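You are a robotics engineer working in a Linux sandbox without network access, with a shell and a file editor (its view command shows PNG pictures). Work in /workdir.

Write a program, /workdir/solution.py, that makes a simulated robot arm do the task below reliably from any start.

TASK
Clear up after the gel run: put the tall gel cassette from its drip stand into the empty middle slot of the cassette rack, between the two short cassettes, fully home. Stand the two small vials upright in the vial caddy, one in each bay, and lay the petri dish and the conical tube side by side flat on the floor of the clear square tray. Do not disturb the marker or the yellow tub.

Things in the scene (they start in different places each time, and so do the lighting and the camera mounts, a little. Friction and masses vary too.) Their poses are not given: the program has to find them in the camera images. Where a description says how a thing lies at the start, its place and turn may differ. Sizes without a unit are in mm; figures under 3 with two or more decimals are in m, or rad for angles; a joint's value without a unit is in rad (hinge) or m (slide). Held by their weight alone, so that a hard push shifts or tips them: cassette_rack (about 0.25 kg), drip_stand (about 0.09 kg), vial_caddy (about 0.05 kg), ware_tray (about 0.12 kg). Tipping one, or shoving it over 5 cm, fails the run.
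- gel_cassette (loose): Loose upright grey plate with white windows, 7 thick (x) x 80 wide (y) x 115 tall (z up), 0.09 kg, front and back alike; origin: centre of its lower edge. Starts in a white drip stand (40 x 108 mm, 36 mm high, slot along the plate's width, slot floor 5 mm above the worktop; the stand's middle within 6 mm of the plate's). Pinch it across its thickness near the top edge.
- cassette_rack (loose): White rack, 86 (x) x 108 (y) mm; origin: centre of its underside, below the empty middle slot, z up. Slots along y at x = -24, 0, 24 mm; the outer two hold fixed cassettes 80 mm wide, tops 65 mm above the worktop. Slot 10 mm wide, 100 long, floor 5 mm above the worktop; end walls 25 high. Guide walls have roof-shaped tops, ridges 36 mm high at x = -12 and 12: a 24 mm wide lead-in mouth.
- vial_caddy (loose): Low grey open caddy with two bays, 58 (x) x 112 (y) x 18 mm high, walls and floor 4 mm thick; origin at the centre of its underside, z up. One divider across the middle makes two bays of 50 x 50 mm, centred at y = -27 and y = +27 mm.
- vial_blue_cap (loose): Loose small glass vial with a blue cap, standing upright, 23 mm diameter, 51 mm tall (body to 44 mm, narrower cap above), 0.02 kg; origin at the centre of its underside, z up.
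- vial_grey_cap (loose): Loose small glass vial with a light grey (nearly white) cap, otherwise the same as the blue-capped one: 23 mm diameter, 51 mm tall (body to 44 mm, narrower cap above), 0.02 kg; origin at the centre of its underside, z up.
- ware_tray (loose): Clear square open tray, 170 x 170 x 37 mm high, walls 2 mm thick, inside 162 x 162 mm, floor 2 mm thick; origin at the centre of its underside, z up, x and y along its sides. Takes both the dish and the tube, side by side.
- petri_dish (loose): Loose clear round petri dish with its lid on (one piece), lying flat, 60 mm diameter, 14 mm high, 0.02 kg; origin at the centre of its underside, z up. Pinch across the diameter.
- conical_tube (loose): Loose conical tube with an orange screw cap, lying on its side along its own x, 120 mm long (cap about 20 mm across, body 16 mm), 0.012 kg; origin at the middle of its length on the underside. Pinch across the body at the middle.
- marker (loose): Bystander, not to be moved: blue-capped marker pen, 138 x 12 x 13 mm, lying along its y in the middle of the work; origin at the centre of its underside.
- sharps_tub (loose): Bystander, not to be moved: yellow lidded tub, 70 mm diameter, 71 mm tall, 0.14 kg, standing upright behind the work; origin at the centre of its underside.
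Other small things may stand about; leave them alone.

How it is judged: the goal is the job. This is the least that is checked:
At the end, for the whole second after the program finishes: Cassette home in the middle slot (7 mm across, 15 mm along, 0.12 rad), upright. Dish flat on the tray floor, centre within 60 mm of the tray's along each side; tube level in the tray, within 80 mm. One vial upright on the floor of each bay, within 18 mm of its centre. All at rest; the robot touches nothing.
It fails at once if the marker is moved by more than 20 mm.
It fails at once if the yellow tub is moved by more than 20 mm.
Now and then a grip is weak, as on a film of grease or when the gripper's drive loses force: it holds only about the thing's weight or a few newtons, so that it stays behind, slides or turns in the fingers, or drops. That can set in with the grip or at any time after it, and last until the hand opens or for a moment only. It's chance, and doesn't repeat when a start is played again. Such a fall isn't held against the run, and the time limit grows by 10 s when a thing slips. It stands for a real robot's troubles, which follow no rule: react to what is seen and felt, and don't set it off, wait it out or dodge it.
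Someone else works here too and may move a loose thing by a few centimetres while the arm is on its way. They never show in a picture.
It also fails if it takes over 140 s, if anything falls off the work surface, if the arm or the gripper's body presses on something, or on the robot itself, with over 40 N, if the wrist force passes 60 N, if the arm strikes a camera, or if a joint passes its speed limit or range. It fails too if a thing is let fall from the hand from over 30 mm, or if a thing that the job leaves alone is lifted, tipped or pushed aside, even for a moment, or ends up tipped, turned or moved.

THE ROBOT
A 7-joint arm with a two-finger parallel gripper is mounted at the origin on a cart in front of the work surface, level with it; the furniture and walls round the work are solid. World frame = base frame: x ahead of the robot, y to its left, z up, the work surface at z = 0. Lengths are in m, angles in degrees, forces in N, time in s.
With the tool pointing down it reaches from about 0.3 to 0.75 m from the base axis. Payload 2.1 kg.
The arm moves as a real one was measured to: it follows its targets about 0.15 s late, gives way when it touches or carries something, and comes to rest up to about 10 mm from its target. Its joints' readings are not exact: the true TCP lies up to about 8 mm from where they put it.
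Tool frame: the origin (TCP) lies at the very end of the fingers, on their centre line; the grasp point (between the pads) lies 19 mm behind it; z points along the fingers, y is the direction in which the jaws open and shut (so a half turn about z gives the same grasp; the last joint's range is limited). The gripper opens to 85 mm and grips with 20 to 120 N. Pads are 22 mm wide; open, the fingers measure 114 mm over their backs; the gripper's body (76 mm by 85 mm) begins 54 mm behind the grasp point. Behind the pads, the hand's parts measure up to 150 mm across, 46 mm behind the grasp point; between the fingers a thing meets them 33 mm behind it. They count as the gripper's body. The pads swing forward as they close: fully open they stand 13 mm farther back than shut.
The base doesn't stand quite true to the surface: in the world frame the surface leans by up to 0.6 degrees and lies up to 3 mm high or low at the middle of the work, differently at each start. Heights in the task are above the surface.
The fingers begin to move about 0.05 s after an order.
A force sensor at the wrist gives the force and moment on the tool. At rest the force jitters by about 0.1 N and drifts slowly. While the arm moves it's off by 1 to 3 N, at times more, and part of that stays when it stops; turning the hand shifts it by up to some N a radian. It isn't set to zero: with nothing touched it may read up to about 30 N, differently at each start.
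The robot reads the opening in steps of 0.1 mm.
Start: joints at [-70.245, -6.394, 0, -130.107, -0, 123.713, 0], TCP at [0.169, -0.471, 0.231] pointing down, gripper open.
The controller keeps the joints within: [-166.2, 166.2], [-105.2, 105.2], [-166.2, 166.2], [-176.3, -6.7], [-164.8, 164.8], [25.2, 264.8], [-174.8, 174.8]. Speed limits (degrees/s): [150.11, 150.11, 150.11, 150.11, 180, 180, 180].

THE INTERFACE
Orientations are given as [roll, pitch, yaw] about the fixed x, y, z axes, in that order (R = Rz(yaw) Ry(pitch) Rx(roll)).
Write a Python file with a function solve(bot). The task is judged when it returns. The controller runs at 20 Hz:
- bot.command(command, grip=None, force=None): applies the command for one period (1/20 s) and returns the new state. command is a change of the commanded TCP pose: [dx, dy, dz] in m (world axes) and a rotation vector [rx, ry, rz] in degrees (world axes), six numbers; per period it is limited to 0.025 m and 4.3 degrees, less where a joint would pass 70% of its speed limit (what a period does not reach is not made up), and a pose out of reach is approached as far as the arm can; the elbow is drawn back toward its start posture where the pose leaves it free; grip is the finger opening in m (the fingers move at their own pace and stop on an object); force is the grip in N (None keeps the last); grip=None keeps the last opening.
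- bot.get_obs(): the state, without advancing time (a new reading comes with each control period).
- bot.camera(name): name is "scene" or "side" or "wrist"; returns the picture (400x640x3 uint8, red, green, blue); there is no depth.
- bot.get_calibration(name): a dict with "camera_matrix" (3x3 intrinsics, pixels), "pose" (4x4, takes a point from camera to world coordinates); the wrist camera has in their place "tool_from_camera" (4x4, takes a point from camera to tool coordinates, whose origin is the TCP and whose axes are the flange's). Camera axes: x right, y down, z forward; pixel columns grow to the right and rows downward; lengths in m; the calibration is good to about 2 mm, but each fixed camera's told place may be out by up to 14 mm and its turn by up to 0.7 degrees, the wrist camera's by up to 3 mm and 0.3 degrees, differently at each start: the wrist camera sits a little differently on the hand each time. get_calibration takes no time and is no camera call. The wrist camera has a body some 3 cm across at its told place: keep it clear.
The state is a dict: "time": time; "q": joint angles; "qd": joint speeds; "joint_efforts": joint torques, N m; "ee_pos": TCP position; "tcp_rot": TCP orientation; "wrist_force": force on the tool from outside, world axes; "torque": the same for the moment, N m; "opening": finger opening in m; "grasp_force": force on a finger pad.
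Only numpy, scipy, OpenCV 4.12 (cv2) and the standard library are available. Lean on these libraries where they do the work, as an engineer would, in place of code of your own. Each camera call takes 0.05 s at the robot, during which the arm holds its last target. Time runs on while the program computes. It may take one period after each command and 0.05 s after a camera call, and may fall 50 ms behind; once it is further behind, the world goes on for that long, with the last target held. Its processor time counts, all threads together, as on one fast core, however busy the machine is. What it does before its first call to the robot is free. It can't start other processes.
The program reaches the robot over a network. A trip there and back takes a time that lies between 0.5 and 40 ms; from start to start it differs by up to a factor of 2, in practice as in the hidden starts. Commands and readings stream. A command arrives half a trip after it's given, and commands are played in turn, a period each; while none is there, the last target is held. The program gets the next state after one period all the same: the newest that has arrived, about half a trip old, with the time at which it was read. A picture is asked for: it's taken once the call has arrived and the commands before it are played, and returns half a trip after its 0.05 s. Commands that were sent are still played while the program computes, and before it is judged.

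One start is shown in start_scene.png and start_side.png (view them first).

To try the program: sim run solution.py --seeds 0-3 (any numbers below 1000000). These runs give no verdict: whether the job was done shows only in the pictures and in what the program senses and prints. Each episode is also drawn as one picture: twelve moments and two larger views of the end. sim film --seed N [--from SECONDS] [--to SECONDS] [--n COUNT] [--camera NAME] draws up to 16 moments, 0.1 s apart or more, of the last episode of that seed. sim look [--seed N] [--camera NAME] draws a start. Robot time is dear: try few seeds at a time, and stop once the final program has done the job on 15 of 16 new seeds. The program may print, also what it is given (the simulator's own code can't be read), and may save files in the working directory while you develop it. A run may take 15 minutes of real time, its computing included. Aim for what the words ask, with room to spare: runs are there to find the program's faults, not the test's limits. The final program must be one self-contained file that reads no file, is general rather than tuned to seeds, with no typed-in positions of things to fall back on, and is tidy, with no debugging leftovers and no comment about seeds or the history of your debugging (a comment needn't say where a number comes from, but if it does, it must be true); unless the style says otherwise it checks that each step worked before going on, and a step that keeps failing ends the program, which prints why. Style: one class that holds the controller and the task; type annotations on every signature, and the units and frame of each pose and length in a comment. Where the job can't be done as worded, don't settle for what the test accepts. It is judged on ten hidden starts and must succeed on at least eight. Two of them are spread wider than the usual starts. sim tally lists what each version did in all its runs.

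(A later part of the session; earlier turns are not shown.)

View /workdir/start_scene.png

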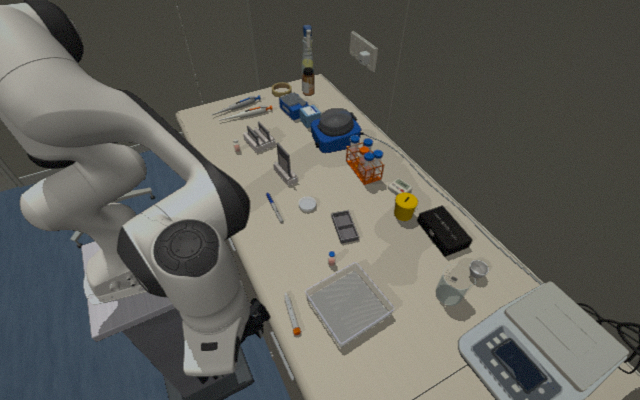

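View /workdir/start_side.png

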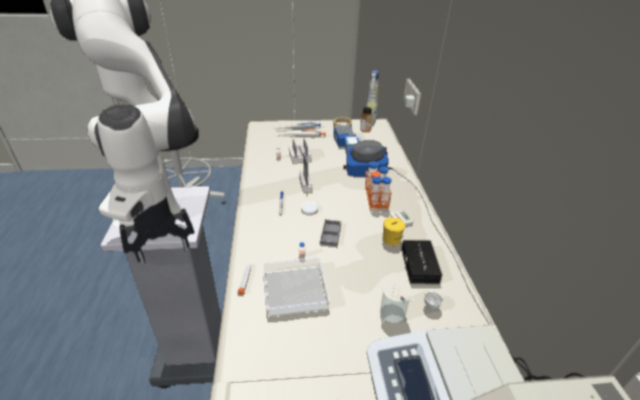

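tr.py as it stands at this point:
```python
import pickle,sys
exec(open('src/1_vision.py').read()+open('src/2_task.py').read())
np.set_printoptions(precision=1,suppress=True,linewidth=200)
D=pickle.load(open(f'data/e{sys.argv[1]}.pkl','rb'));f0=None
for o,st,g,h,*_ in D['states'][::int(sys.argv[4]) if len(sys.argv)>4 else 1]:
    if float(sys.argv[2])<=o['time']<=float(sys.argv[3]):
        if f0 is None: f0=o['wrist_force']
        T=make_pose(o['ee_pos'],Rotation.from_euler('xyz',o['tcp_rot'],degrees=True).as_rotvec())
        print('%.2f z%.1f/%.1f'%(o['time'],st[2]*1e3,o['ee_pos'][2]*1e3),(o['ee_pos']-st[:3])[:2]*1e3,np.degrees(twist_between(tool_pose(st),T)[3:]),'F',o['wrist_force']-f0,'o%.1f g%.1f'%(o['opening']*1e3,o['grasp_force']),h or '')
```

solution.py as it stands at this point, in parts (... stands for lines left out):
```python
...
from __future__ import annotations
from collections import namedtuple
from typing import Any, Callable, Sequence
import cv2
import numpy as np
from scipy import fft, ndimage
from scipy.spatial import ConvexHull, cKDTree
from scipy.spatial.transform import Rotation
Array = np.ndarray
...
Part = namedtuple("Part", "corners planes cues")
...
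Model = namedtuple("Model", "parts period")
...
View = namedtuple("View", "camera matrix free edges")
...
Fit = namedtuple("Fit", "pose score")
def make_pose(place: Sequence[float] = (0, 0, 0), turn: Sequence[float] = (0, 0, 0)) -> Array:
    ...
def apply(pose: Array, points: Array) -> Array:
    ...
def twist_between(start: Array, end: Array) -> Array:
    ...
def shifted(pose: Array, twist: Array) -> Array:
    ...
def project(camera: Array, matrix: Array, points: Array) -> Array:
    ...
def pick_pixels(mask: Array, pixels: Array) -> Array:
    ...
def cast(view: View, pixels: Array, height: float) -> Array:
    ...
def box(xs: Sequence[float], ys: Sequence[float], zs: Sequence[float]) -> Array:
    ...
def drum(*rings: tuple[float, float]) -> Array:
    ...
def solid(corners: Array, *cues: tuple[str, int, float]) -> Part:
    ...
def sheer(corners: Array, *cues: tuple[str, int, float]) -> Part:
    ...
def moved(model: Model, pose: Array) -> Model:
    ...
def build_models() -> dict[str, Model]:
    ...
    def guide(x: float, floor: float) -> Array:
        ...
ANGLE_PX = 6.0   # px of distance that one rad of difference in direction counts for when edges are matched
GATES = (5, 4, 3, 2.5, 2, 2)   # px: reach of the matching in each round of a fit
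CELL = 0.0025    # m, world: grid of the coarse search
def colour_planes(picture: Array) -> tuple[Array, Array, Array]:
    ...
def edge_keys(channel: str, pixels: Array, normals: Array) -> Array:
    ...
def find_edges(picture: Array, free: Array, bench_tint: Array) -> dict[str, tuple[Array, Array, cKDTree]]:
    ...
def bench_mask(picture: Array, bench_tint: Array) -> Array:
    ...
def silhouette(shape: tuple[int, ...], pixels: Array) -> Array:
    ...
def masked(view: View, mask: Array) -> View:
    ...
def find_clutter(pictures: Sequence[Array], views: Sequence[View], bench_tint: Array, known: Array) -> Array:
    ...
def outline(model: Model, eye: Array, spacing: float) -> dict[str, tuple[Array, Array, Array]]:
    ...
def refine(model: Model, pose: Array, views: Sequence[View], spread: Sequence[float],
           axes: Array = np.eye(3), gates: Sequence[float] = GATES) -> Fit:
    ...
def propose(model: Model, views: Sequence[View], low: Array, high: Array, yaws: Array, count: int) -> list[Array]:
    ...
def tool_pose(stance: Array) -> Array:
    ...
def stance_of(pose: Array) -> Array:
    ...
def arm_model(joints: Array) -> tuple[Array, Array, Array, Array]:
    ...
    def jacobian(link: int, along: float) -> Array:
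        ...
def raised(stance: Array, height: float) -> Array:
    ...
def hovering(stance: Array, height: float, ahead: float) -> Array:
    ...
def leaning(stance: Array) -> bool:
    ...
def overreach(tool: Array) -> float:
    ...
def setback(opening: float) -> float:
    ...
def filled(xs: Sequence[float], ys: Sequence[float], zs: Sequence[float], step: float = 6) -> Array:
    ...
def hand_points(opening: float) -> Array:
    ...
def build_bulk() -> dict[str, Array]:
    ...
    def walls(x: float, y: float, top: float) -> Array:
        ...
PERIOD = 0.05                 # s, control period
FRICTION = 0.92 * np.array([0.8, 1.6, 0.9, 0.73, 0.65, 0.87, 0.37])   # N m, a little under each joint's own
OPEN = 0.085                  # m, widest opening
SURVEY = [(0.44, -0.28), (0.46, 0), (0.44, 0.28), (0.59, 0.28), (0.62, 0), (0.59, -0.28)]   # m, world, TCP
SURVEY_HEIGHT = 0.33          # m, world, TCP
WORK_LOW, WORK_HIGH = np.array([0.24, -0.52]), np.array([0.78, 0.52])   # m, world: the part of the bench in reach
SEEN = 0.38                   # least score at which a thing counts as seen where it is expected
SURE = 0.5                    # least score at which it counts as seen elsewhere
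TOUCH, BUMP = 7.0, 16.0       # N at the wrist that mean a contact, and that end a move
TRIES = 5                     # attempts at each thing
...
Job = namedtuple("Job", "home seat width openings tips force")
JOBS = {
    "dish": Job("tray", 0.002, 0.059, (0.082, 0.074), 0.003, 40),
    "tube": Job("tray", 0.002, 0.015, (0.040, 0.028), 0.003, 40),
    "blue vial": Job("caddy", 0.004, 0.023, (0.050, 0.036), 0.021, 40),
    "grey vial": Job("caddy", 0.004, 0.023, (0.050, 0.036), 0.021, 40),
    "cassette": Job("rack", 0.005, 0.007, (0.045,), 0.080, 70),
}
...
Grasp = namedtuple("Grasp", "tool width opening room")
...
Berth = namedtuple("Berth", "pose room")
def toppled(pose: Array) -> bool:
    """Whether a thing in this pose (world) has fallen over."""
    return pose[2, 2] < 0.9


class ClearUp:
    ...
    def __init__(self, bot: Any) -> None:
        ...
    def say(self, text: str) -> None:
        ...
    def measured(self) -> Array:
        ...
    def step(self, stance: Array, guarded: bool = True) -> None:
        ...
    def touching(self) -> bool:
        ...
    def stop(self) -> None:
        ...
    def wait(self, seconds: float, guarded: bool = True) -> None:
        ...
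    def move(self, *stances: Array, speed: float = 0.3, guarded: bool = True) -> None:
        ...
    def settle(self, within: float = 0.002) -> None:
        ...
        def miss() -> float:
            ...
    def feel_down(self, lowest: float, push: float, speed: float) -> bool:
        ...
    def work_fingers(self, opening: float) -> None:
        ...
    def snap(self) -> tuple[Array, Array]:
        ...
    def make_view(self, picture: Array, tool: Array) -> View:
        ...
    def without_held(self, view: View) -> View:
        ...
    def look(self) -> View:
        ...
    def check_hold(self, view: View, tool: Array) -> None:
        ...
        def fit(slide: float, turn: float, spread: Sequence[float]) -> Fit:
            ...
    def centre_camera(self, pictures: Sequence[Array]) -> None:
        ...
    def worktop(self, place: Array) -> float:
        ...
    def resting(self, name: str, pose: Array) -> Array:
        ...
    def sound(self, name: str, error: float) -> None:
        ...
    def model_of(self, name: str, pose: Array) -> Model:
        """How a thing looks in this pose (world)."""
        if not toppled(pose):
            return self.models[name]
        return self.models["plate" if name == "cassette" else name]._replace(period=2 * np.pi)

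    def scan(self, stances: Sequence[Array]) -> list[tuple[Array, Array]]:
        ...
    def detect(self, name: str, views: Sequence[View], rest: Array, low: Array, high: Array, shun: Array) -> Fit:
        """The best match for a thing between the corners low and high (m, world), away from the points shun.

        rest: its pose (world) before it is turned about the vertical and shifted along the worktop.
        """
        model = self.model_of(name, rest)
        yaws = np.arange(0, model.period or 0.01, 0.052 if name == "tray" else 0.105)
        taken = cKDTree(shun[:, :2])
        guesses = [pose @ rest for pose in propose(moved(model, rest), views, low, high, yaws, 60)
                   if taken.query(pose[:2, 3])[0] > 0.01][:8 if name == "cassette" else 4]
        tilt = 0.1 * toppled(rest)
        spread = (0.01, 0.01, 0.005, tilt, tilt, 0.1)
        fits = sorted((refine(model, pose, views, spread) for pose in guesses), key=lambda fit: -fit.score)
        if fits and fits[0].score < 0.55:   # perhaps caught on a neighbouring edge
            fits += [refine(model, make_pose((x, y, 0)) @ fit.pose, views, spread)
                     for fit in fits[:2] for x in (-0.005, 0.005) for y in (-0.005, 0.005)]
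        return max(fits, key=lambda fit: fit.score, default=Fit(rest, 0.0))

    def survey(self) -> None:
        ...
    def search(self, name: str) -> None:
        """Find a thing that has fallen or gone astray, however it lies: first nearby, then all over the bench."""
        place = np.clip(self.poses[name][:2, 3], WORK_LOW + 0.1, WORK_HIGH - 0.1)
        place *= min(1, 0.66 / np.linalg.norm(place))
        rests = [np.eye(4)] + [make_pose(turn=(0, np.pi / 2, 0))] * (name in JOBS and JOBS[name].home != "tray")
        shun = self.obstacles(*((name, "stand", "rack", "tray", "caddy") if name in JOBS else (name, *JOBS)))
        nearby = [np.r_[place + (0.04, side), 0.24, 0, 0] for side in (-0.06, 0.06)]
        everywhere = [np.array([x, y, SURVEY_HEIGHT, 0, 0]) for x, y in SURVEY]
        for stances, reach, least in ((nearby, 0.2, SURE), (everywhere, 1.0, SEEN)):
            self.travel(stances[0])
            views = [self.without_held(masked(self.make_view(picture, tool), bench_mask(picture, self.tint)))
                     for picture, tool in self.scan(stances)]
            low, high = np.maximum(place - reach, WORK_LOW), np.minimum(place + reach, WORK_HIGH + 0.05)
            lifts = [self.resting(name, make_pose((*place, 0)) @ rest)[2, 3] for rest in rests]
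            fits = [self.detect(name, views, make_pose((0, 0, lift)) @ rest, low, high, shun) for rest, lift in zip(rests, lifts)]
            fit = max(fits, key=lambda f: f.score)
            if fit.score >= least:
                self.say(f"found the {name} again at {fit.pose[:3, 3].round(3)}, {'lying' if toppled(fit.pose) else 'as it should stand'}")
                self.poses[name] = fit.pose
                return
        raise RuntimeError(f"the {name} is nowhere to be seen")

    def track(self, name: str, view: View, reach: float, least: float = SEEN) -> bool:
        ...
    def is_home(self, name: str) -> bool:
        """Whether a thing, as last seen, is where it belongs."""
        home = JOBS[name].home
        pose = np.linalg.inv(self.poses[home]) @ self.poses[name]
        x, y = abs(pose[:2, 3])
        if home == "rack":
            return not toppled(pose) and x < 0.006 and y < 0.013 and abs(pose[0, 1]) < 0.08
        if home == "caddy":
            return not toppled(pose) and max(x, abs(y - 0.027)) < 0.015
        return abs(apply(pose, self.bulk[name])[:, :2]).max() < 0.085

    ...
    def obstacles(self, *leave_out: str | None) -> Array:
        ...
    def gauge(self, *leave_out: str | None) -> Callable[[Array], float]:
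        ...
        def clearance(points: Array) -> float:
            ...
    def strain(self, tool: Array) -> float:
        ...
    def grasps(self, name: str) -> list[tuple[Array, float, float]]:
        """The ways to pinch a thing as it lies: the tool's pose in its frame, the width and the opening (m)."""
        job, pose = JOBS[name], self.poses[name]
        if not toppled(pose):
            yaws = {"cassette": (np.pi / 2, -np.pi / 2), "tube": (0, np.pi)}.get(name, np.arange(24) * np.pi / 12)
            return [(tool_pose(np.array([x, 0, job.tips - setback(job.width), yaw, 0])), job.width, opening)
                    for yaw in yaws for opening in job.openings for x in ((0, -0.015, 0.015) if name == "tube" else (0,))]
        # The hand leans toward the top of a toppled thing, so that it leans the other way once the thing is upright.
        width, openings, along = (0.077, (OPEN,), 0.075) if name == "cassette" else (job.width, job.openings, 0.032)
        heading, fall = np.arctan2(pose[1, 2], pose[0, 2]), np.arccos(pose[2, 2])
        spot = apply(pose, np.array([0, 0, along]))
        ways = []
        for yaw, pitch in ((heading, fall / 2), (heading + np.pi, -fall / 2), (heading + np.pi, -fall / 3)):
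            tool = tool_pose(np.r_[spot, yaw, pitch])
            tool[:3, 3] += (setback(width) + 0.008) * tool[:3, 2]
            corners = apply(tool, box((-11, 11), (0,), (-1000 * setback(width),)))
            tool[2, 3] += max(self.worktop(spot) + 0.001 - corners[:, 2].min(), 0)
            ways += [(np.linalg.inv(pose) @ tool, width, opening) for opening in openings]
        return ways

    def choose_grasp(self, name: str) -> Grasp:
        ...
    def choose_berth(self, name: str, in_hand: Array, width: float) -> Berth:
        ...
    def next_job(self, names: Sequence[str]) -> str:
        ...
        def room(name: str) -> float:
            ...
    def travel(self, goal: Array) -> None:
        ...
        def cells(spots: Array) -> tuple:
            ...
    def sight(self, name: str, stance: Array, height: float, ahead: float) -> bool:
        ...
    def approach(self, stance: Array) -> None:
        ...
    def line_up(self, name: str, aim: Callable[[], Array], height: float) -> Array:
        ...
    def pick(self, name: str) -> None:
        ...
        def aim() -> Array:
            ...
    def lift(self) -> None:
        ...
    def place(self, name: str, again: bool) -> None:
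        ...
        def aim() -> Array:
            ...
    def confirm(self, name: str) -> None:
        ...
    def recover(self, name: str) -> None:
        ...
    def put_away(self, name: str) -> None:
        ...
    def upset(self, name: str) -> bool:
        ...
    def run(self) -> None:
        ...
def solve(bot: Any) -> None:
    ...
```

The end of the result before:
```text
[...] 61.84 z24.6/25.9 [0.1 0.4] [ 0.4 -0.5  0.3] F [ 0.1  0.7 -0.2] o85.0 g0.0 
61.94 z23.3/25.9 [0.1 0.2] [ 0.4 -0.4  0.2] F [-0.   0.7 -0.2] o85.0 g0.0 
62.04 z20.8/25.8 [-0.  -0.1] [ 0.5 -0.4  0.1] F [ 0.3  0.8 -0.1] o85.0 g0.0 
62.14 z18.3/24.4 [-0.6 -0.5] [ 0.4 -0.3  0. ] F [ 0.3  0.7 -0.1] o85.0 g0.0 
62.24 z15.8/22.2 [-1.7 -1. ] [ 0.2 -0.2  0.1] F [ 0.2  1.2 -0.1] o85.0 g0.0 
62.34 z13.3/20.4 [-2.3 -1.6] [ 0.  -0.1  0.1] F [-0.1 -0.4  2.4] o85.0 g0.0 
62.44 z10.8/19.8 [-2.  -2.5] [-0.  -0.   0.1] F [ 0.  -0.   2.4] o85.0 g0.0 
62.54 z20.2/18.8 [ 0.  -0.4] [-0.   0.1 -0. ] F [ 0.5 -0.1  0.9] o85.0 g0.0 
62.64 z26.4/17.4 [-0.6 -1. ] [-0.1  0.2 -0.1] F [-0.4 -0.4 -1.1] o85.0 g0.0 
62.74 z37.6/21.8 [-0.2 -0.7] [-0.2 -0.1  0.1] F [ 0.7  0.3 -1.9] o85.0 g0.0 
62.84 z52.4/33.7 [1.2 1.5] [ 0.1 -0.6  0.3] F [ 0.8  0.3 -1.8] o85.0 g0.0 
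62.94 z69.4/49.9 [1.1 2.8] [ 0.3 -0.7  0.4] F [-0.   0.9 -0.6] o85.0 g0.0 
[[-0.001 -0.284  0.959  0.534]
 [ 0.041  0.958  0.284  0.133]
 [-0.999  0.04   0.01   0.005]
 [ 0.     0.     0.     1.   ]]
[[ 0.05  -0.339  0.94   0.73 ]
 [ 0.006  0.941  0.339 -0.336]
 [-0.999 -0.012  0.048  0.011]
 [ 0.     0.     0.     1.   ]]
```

```bash
cd /workdir; python3 - <<'F'
p='src/2_task.py'; s=open(p).read()
def rep(a,b,n=1):
    global s
    assert s.count(a)==n,(a,s.count(a))
    s=s.replace(a,b)
rep('''        for yaw, pitch in ((heading, fall / 2), (heading + np.pi, -fall / 2), (heading + np.pi, -fall / 3)):
''','''        for yaw, pitch in [(heading + np.pi * (share < 0), share * fall) for share in (1 / 2, -1 / 2, 1 / 3, -1 / 3)]:
''')
rep('''    """Whether a thing in this pose (world) has fallen over."""
    return pose[2, 2] < 0.9
''','''    """Whether a thing in this pose (world) has fallen over, which for the cassette is onto a face."""
    return abs(pose[2, 0]) > 0.4
''')
rep('''        tilt = 0.1 * toppled(rest)
''','''        tilt = 0.1 * (rest[2, 2] < 0.99)
''')
rep('''        if not toppled(pose):
            return self.models[name]
        return''','''        if pose[2, 2] > 0.99:
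            return self.models[name]
        return''')
rep('''        rests = [np.eye(4)] + [make_pose(turn=(0, np.pi / 2, 0))] * (name in JOBS and JOBS[name].home != "tray")
''','''        rests = [np.eye(4)]
        if name in JOBS and JOBS[name].home != "tray":
            rests.append(make_pose(turn=(0, np.pi / 2, 0)))
        if name == "cassette":   # with a corner in a slot and its lower edge on the end wall
            rests += [make_pose(turn=(tilt, 0, 0)) for tilt in (0.25, 0.45)]
''')
rep('''{'lying' if toppled(fit.pose) else 'as it should stand'}")''','''tilted by {np.arccos(min(fit.pose[2, 2], 1)):.2f} rad")''')
rep('''        x, y = abs(pose[:2, 3])
        if home == "rack":
            return not toppled(pose) and x''','''        x, y = abs(pose[:2, 3])
        upright = pose[2, 2] > np.cos(0.1)
        if home == "rack":
            return upright and x''')
rep("return not toppled(pose) and max(x","return upright and max(x")
open(p,'w').write(s)
F
cat src/1_vision.py src/2_task.py > solution.py
cat > off.py <<'F'
import pickle,sys,time
exec(open('solution.py').read())
np.set_printoptions(precision=3,suppress=True)
for seed,t in ((21,49.6),(20,51.8),(22,56.8)):
    D=pickle.load(open(f'data/e{seed}.pkl','rb'))
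    sh=[x for x in D['shots'] if x[1]['time']<t][-2:]
    class B:
        def get_calibration(s,n): return D['cal']
        def get_obs(s): return sh[0][1]
    T=ClearUp(B()); T.mount=D['mount']; T.tint=D['tint']; T.poses=dict(D['poses']); T.soundings=[(*T.poses['marker'][:3,3],0.004),(*T.poses['rack'][:3,3],0.004)]
    if seed==22: T.poses['cassette']=make_pose((0.5,0.26,0))
    T.travel=lambda g:None
    def scan(st):
        o=[]
        for im,ob in sh: T.state=ob; o.append((im,T.measured()))
        return o
    T.scan=scan
    d=T.detect
    def det(*a):
        f=d(*a); print(round(f.score,2),f.pose[2,:3],apply(np.linalg.inv(T.poses['rack']),f.pose[:3,3])); return f
    T.detect=det
    t0=time.time(); T.search('cassette'); print(time.time()-t0,T.is_home('cassette'))
F
OMP_NUM_THREADS=1 python3 off.py
```

```text
0.41 [0. 0. 1.] [-0.041 -0.187 -0.   ]
0.4 [-0.994 -0.096  0.051] [0.008 0.053 0.003]
0.39 [-0.02   0.186  0.982] [-0.026 -0.185  0.013]
0.33 [-0.021  0.427  0.904] [-0.027 -0.197  0.023]
0.42 [0. 0. 1.] [-0.041 -0.197  0.004]
0.42 [-1.    -0.003 -0.009] [-0.003  0.051 -0.   ]
0.33 [-0.013  0.229  0.973] [-0.026 -0.175  0.012]
0.34 [-0.012  0.44   0.898] [-0.026 -0.182  0.022]
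  48.6 s  found the cassette again at [ 0.554 -0.156  0.002], tilted by 1.58 rad
7.088027477264404 False
0.43 [0. 0. 1.] [-0.094  0.189  0.004]
0.77 [-0.999  0.009  0.033] [-0.076  0.289  0.001]
0.36 [0.01  0.233 0.972] [-0.124  0.487  0.012]
0.3 [-0.003  0.428  0.904] [-0.062  0.093  0.019]
  51.8 s  found the cassette again at [0.536 0.13  0.002], tilted by 1.54 rad
2.054614543914795 False
0.58 [0. 0. 1.] [-0.022 -0.007  0.01 ]
0.8 [-0.988  0.074  0.139] [ 0.014 -0.176  0.006]
0.55 [-0.012  0.268  0.963] [-0.022 -0.003  0.017]
0.5 [-0.011  0.412  0.911] [-0.022  0.001  0.024]
  56.8 s  found the cassette again at [0.515 0.259 0.004], tilted by 1.43 rad
1.9803352355957031 False
```

```bash
cd /workdir; cat >> off.py <<'F'
    if seed==21:
        ims=[]
        views=[T.make_view(im,t) for im,t in scan(0)]
        best=[]
        for tilt in (-.45,-.35,-.25,-.15,.15,.25,.35,.45):
            for y in np.arange(-0.03,0.031,0.01):
                p=T.resting('cassette',T.poses['rack']@make_pose((0,y,0),(tilt,0,0)))
                best.append((refine(T.models['plate'],p,views,(0.01,0.01,0.005,.1,.1,.1)),tilt,y))
        best.sort(key=lambda b:-b[0].score)
        for b in best[:4]: print(round(b[0].score,2),b[1:],(np.linalg.inv(T.poses['rack'])@b[0].pose)[:3].ravel())
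        for (im,_),v in zip(sh,views):
            im=cv2.resize(im[:,:,::-1],None,fx=2,fy=2)
            for ch,(pts,n,w) in outline(T.models['plate'],apply(np.linalg.inv(best[0][0].pose),v.camera[:3,3]),0.004).items():
                for q in project(v.camera,v.matrix,apply(best[0][0].pose,pts)): cv2.circle(im,tuple((2*q+.5).round().astype(int).tolist()),1,(0,0,255),-1)
            ims.append(im[100:600])
        cv2.imwrite('m.png',np.vstack(ims)); break
F
OMP_NUM_THREADS=1 python3 off.py | tail -4
```

View /workdir/m.png

```text
0.27 (0.25, np.float64(-0.019999999999999997)) [ 1.     0.014  0.001 -0.    -0.013  0.967 -0.255 -0.021 -0.004  0.255
  0.967  0.014]
0.27 (0.45, np.float64(0.030000000000000013)) [ 1.    -0.027  0.013 -0.     0.03   0.893 -0.449  0.032  0.001  0.449
  0.894  0.022]
```

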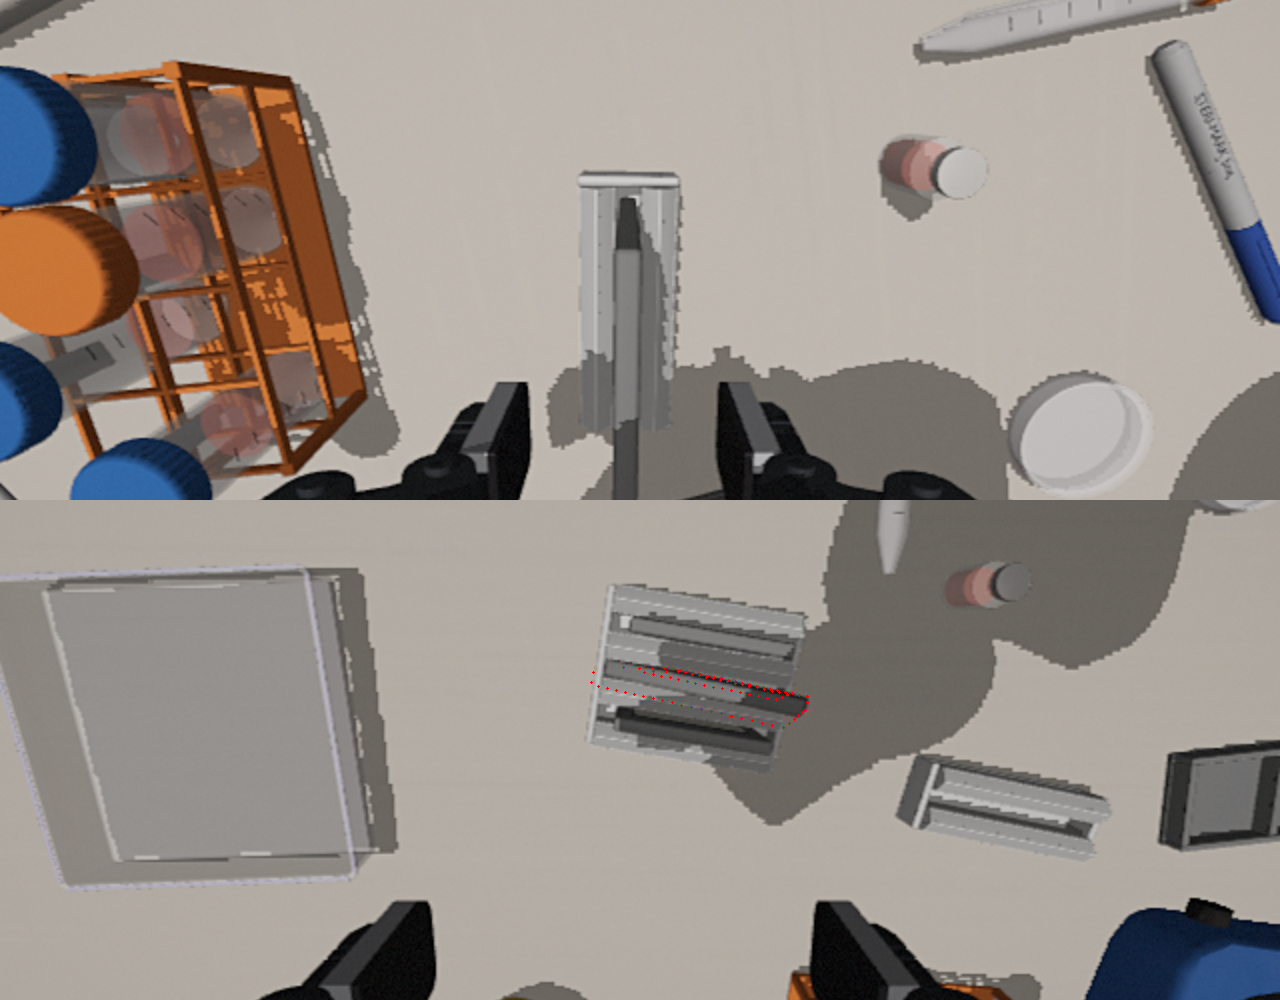

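```bash
cd /workdir; sed -i 's/(21,49.6)/(21,49.7)/' off.py; OMP_NUM_THREADS=1 python3 off.py
```

View /workdir/m.png

```text
0.46 [0. 0. 1.] [ 0.003 -0.021  0.005]
0.48 [-0.993  0.1    0.069] [-0.009  0.056  0.001]
0.47 [-0.019  0.224  0.974] [ 0.006 -0.021  0.012]
0.47 [0.011 0.442 0.897] [ 0.003 -0.039  0.021]
0.44 [0. 0. 1.] [-0.023 -0.005  0.003]
0.49 [-0.997  0.039  0.074] [-0.007 -0.064 -0.001]
0.48 [0.017 0.208 0.978] [ 0.008 -0.021  0.005]
0.46 [0.011 0.449 0.893] [ 0.003 -0.042  0.019]
  49.6 s  found the cassette again at [ 0.576 -0.043  0.001], tilted by 1.50 rad
7.266197204589844 False
0.43 (-0.35, np.float64(-0.03)) [ 1.     0.014  0.     0.    -0.013  0.945  0.327 -0.028  0.004 -0.327
  0.945  0.02 ]
0.43 (-0.45, np.float64(-0.03)) [ 1.     0.002 -0.001  0.001 -0.001  0.895  0.446 -0.028  0.002 -0.446
  0.895  0.023]
0.42 (-0.15, np.float64(-0.009999999999999995)) [ 1.    -0.001  0.005 -0.     0.001  0.989  0.147 -0.009 -0.005 -0.147
  0.989  0.008]
0.41 (-0.25, np.float64(-0.019999999999999997)) [ 1.     0.016 -0.     0.    -0.015  0.967  0.255 -0.02   0.004 -0.255
  0.967  0.014]
```

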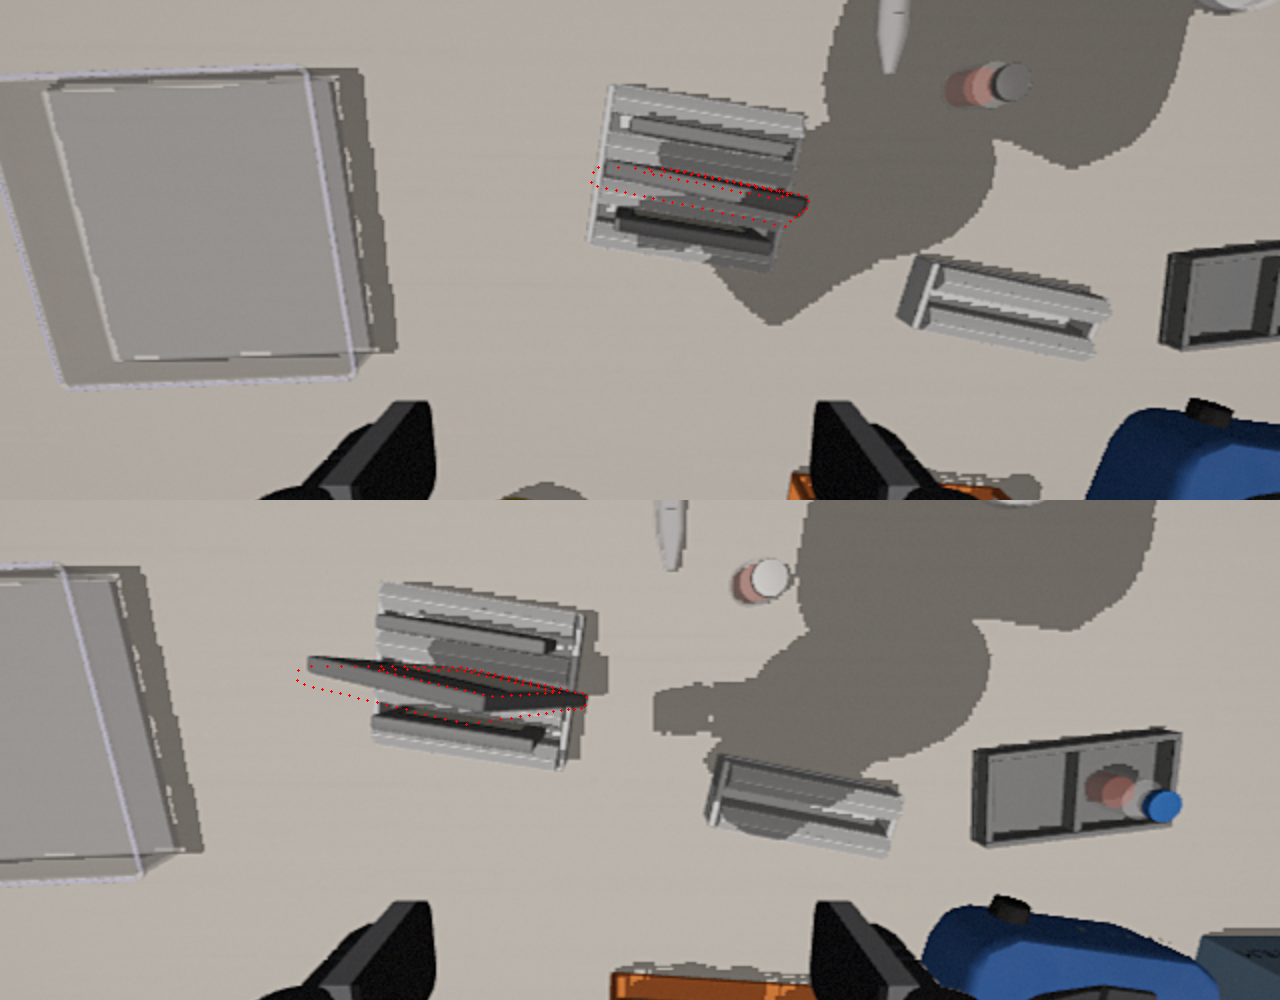

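```bash
cd /workdir; grep -E "s  cassette [01]\.[0-9]+ \[" all.txt; sed -i "s/T.models\['plate'\]/T.models['cassette']/g; s/for y in np.arange(-0.03,0.031,0.01):/for y,l in [(y,l) for y in np.arange(-0.03,0.031,0.01) for l in (-.06,0,.06)]:/; s/(tilt,0,0)))/(tilt,l,0)))/" off.py; OMP_NUM_THREADS=1 python3 off.py | tail -8
```

```text
      75.2 s  cassette 0.78 [-0.5  1.4  5. ]
      76.6 s  cassette 0.81 [-0.2  0.6  4.2]
      88.1 s  cassette 0.80 [-0.5 -0.   5. ]
      79.5 s  cassette 0.90 [0.2 1.  3.2]
      76.4 s  cassette 0.70 [-0.7 -1.9 -1.1]
      77.3 s  cassette 0.72 [-0.  -1.3  1.2]
      83.3 s  cassette 0.81 [ 0.2 -1.5  2.2]
      79.7 s  cassette 0.79 [-0.4  1.   2.9]
      64.8 s  cassette 0.51 [1.2 1.2 1.4]
      76.7 s  cassette 0.60 [-0.   1.1  4.1]
0.59 (-0.35, np.float64(-0.03)) [ 0.999  0.007  0.045  0.    -0.022  0.941  0.338 -0.031 -0.04  -0.339
  0.94   0.018]
0.56 (-0.25, np.float64(-0.03)) [ 0.999  0.005  0.044  0.001 -0.017  0.963  0.27  -0.028 -0.041 -0.27
  0.962  0.017]
0.56 (-0.25, np.float64(-0.019999999999999997)) [ 0.999  0.012  0.047  0.    -0.023  0.971  0.239 -0.019 -0.043 -0.24
  0.97   0.016]
0.54 (-0.45, np.float64(-0.03)) [ 0.999 -0.002  0.05   0.    -0.02   0.904  0.428 -0.032 -0.046 -0.429
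  0.902  0.021]
```

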